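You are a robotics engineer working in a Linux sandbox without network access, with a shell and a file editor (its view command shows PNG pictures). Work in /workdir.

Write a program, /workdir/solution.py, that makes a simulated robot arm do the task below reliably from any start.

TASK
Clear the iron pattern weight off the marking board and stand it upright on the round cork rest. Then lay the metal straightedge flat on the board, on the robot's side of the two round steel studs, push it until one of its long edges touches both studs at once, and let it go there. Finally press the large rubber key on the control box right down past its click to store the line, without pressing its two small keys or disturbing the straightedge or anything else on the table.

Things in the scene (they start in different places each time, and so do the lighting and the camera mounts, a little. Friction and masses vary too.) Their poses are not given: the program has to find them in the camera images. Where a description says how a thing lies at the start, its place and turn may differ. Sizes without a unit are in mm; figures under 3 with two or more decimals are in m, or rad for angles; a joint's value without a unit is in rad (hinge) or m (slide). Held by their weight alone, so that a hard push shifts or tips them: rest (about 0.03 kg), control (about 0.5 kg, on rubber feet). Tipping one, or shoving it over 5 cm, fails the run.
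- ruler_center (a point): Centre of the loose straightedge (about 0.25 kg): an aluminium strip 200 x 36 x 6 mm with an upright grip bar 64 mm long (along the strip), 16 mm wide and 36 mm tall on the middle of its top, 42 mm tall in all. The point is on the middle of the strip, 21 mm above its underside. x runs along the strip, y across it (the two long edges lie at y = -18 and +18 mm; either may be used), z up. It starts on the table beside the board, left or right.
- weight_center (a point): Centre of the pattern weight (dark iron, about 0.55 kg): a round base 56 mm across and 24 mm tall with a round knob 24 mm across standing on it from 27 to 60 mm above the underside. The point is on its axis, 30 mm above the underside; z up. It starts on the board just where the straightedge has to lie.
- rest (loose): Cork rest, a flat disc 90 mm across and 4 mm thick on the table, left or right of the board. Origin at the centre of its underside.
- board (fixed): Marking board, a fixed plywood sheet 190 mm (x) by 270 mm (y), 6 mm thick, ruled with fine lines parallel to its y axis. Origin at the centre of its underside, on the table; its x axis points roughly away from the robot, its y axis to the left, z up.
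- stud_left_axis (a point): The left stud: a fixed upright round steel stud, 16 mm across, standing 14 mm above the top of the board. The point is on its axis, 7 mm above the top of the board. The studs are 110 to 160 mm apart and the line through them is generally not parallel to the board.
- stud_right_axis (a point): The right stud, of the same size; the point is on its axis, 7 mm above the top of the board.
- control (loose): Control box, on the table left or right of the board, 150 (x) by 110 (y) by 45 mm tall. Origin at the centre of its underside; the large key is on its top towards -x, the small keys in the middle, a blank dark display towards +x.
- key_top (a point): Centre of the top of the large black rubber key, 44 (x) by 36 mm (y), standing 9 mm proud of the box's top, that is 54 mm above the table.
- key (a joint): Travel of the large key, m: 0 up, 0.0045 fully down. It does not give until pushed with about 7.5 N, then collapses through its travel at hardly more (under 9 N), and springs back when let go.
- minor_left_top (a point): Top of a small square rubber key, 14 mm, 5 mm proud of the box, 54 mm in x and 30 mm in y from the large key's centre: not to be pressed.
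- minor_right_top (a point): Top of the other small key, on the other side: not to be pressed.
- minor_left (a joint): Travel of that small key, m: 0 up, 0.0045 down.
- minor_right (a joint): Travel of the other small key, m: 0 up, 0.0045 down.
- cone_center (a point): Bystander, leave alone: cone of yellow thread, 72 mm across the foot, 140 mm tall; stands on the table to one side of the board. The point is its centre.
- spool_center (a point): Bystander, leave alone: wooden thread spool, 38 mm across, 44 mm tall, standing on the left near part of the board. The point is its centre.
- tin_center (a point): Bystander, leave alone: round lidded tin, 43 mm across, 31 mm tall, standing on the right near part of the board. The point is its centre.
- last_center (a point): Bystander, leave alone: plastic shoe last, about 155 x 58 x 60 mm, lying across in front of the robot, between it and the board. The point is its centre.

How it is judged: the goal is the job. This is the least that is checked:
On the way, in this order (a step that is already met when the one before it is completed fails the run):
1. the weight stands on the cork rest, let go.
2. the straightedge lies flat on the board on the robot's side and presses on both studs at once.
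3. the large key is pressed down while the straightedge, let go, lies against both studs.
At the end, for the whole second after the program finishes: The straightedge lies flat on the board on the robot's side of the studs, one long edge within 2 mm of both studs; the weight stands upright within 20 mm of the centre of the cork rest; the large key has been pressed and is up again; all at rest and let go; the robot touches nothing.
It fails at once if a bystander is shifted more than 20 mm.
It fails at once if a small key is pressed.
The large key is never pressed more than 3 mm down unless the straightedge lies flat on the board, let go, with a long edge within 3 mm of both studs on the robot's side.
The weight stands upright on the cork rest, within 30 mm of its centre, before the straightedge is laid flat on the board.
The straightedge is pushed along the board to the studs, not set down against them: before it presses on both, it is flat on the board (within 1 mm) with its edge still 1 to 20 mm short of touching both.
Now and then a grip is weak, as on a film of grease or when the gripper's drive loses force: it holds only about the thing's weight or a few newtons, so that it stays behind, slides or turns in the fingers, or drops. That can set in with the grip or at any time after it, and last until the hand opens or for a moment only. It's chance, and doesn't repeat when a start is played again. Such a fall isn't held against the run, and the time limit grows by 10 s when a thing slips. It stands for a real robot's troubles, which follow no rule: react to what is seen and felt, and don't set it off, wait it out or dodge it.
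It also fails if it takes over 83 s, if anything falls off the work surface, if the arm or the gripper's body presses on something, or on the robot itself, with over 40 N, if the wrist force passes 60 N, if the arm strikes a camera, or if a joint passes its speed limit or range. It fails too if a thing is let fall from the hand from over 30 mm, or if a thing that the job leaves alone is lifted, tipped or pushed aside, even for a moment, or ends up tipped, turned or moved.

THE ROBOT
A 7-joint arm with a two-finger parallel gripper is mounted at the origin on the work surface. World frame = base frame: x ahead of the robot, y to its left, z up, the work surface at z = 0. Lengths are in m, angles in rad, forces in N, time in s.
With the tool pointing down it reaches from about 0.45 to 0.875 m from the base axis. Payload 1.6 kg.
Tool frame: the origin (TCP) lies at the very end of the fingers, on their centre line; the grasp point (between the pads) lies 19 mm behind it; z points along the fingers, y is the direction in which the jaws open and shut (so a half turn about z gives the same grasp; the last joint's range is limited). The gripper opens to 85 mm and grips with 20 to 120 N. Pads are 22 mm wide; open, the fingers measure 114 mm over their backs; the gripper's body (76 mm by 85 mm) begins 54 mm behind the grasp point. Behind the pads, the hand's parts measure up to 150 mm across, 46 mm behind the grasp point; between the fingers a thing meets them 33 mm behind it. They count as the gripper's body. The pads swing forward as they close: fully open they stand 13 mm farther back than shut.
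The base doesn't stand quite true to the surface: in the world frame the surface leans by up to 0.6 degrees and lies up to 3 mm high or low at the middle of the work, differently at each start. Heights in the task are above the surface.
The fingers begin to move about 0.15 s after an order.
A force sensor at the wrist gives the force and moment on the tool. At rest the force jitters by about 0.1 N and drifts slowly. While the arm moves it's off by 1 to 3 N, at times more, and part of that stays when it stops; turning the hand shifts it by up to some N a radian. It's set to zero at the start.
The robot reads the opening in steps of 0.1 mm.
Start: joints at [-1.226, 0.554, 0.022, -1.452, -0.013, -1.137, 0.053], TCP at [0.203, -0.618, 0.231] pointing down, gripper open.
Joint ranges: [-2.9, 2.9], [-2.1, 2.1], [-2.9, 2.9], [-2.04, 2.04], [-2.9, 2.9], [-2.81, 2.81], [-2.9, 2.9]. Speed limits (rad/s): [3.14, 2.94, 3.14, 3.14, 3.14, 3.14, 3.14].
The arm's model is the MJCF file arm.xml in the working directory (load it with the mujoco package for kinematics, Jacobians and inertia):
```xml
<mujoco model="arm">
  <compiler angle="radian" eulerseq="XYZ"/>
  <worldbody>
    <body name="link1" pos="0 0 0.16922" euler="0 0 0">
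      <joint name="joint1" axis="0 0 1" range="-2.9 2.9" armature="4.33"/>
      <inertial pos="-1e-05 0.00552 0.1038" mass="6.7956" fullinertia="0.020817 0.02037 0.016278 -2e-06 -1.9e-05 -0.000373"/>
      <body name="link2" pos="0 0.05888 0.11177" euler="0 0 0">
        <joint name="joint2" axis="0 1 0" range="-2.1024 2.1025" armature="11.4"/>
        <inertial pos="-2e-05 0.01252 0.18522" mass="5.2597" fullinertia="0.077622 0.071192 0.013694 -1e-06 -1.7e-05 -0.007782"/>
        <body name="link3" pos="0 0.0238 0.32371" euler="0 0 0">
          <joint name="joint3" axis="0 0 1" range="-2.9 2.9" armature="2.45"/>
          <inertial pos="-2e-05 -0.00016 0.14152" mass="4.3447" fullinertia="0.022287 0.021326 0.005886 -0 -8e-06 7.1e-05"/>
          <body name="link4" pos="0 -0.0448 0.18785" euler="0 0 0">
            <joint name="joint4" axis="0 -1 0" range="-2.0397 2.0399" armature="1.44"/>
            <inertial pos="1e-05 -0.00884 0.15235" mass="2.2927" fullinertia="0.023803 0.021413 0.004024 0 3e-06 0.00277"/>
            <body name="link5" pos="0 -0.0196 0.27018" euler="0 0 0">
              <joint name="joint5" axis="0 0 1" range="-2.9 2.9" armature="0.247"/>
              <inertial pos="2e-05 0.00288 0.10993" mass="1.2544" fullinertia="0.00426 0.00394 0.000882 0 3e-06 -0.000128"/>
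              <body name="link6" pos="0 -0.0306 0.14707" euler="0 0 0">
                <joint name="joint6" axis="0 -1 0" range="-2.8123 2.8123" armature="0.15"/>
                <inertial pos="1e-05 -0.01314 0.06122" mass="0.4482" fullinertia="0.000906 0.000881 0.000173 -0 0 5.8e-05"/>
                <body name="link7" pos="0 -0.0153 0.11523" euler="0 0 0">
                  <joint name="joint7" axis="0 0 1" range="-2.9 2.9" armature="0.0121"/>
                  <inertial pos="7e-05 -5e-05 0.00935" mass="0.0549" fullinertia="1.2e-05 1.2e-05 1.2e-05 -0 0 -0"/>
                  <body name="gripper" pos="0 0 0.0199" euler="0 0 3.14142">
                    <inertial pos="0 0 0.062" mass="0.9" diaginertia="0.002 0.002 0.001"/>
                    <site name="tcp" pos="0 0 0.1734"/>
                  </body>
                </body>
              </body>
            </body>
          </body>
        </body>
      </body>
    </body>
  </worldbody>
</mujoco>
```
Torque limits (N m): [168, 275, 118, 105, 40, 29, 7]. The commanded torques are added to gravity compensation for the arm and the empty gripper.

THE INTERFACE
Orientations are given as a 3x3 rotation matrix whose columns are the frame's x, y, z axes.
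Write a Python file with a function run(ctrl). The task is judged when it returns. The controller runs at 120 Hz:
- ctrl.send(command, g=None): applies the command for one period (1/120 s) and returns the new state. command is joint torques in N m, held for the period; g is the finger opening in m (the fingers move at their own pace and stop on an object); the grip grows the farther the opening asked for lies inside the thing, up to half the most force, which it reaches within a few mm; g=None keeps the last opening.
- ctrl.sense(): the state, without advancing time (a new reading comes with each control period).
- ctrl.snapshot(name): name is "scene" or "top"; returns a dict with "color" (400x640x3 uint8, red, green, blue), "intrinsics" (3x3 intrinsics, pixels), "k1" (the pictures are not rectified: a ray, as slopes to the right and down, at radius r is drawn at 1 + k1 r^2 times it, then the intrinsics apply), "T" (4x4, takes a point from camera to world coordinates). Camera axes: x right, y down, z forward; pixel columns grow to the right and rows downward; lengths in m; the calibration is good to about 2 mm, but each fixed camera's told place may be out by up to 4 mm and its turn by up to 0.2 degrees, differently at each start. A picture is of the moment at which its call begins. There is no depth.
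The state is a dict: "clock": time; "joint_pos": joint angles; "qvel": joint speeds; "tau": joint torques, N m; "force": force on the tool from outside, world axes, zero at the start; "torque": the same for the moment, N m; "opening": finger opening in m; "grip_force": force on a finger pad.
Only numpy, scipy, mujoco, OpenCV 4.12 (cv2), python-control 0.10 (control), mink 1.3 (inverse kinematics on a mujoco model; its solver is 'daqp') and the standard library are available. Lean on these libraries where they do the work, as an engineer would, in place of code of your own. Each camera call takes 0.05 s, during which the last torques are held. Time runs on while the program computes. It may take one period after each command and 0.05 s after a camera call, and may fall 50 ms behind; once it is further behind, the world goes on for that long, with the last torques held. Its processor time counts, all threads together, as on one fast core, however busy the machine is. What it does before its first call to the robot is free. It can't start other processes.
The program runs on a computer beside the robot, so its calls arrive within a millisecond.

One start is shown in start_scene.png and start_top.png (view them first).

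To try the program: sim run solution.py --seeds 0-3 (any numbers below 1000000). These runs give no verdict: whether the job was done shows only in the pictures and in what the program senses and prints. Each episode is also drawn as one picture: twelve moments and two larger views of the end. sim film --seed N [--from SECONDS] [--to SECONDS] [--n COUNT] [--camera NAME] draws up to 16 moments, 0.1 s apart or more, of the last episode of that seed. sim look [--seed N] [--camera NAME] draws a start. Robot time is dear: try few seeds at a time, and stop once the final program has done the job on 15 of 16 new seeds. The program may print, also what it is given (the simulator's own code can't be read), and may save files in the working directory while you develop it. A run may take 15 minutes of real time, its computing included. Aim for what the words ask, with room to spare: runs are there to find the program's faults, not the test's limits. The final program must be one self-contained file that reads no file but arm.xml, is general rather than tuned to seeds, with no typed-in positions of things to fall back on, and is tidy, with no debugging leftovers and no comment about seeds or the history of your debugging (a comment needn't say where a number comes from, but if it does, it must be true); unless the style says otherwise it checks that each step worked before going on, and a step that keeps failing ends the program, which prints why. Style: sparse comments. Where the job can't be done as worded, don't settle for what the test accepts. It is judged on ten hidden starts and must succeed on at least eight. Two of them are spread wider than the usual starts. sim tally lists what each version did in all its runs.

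View /workdir/start_scene.png

View /workdir/start_top.png

```bash
cd /workdir; ls -la; cat arm.xml; sim --help; nproc; python -V
```

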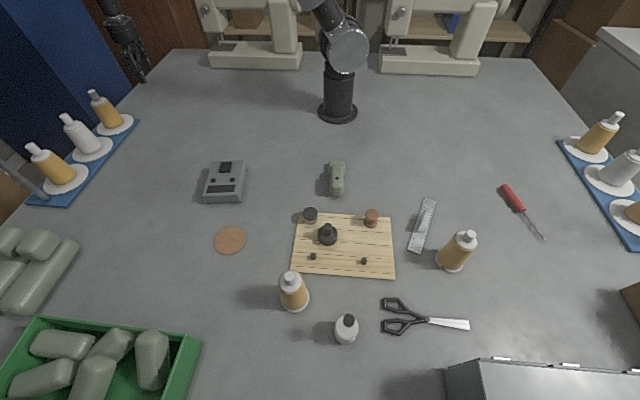

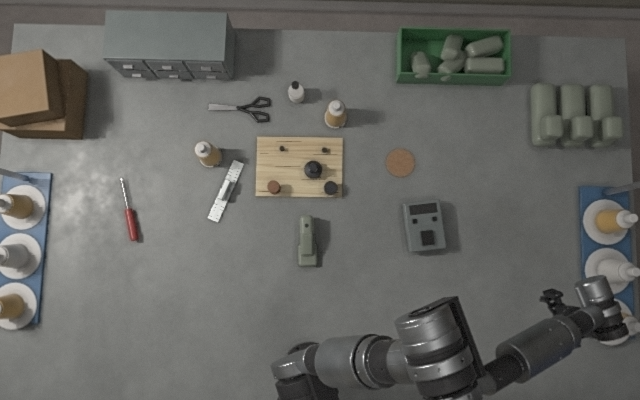

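```text
total 688
drwxr-xr-x  3 agent agent   4096 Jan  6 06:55 .
drwxr-xr-x 23 root  root    4096 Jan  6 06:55 ..
-rw-r--r--  1 agent agent   2410 Jan  1  1970 arm.xml
drwxr-xr-x  2 agent agent   4096 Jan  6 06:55 pics
-rw-r--r--  1 agent agent 366497 Jan  1  1970 start_scene.png
-rw-r--r--  1 agent agent 318412 Jan  1  1970 start_top.png
<mujoco model="arm">
  <compiler angle="radian" eulerseq="XYZ"/>
  <worldbody>
    <body name="link1" pos="0 0 0.16922" euler="0 0 0">
      <joint name="joint1" axis="0 0 1" range="-2.9 2.9" armature="4.33"/>
      <inertial pos="-1e-05 0.00552 0.1038" mass="6.7956" fullinertia="0.020817 0.02037 0.016278 -2e-06 -1.9e-05 -0.000373"/>
      <body name="link2" pos="0 0.05888 0.11177" euler="0 0 0">
        <joint name="joint2" axis="0 1 0" range="-2.1024 2.1025" armature="11.4"/>
        <inertial pos="-2e-05 0.01252 0.18522" mass="5.2597" fullinertia="0.077622 0.071192 0.013694 -1e-06 -1.7e-05 -0.007782"/>
        <body name="link3" pos="0 0.0238 0.32371" euler="0 0 0">
          <joint name="joint3" axis="0 0 1" range="-2.9 2.9" armature="2.45"/>
          <inertial pos="-2e-05 -0.00016 0.14152" mass="4.3447" fullinertia="0.022287 0.021326 0.005886 -0 -8e-06 7.1e-05"/>
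          <body name="link4" pos="0 -0.0448 0.18785" euler="0 0 0">
            <joint name="joint4" axis="0 -1 0" range="-2.0397 2.0399" armature="1.44"/>
            <inertial pos="1e-05 -0.00884 0.15235" mass="2.2927" fullinertia="0.023803 0.021413 0.004024 0 3e-06 0.00277"/>
            <body name="link5" pos="0 -0.0196 0.27018" euler="0 0 0">
              <joint name="joint5" axis="0 0 1" range="-2.9 2.9" armature="0.247"/>
              <inertial pos="2e-05 0.00288 0.10993" mass="1.2544" fullinertia="0.00426 0.00394 0.000882 0 3e-06 -0.000128"/>
              <body name="link6" pos="0 -0.0306 0.14707" euler="0 0 0">
                <joint name="joint6" axis="0 -1 0" range="-2.8123 2.8123" armature="0.15"/>
                <inertial pos="1e-05 -0.01314 0.06122" mass="0.4482" fullinertia="0.000906 0.000881 0.000173 -0 0 5.8e-05"/>
                <body name="link7" pos="0 -0.0153 0.11523" euler="0 0 0">
                  <joint name="joint7" axis="0 0 1" range="-2.9 2.9" armature="0.0121"/>
                  <inertial pos="7e-05 -5e-05 0.00935" mass="0.0549" fullinertia="1.2e-05 1.2e-05 1.2e-05 -0 0 -0"/>
                  <body name="gripper" pos="0 0 0.0199" euler="0 0 3.14142">
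                    <inertial pos="0 0 0.062" mass="0.9" diaginertia="0.002 0.002 0.001"/>
                    <site name="tcp" pos="0 0 0.1734"/>
                  </body>
                </body>
              </body>
            </body>
          </body>
        </body>
      </body>
    </body>
  </worldbody>
</mujoco>usage: sim [-h] {run,look,film,tally} ...

positional arguments:
  {run,look,film,tally}

options:
  -h, --help            show this help message and exit
4
Python 3.13.15
```

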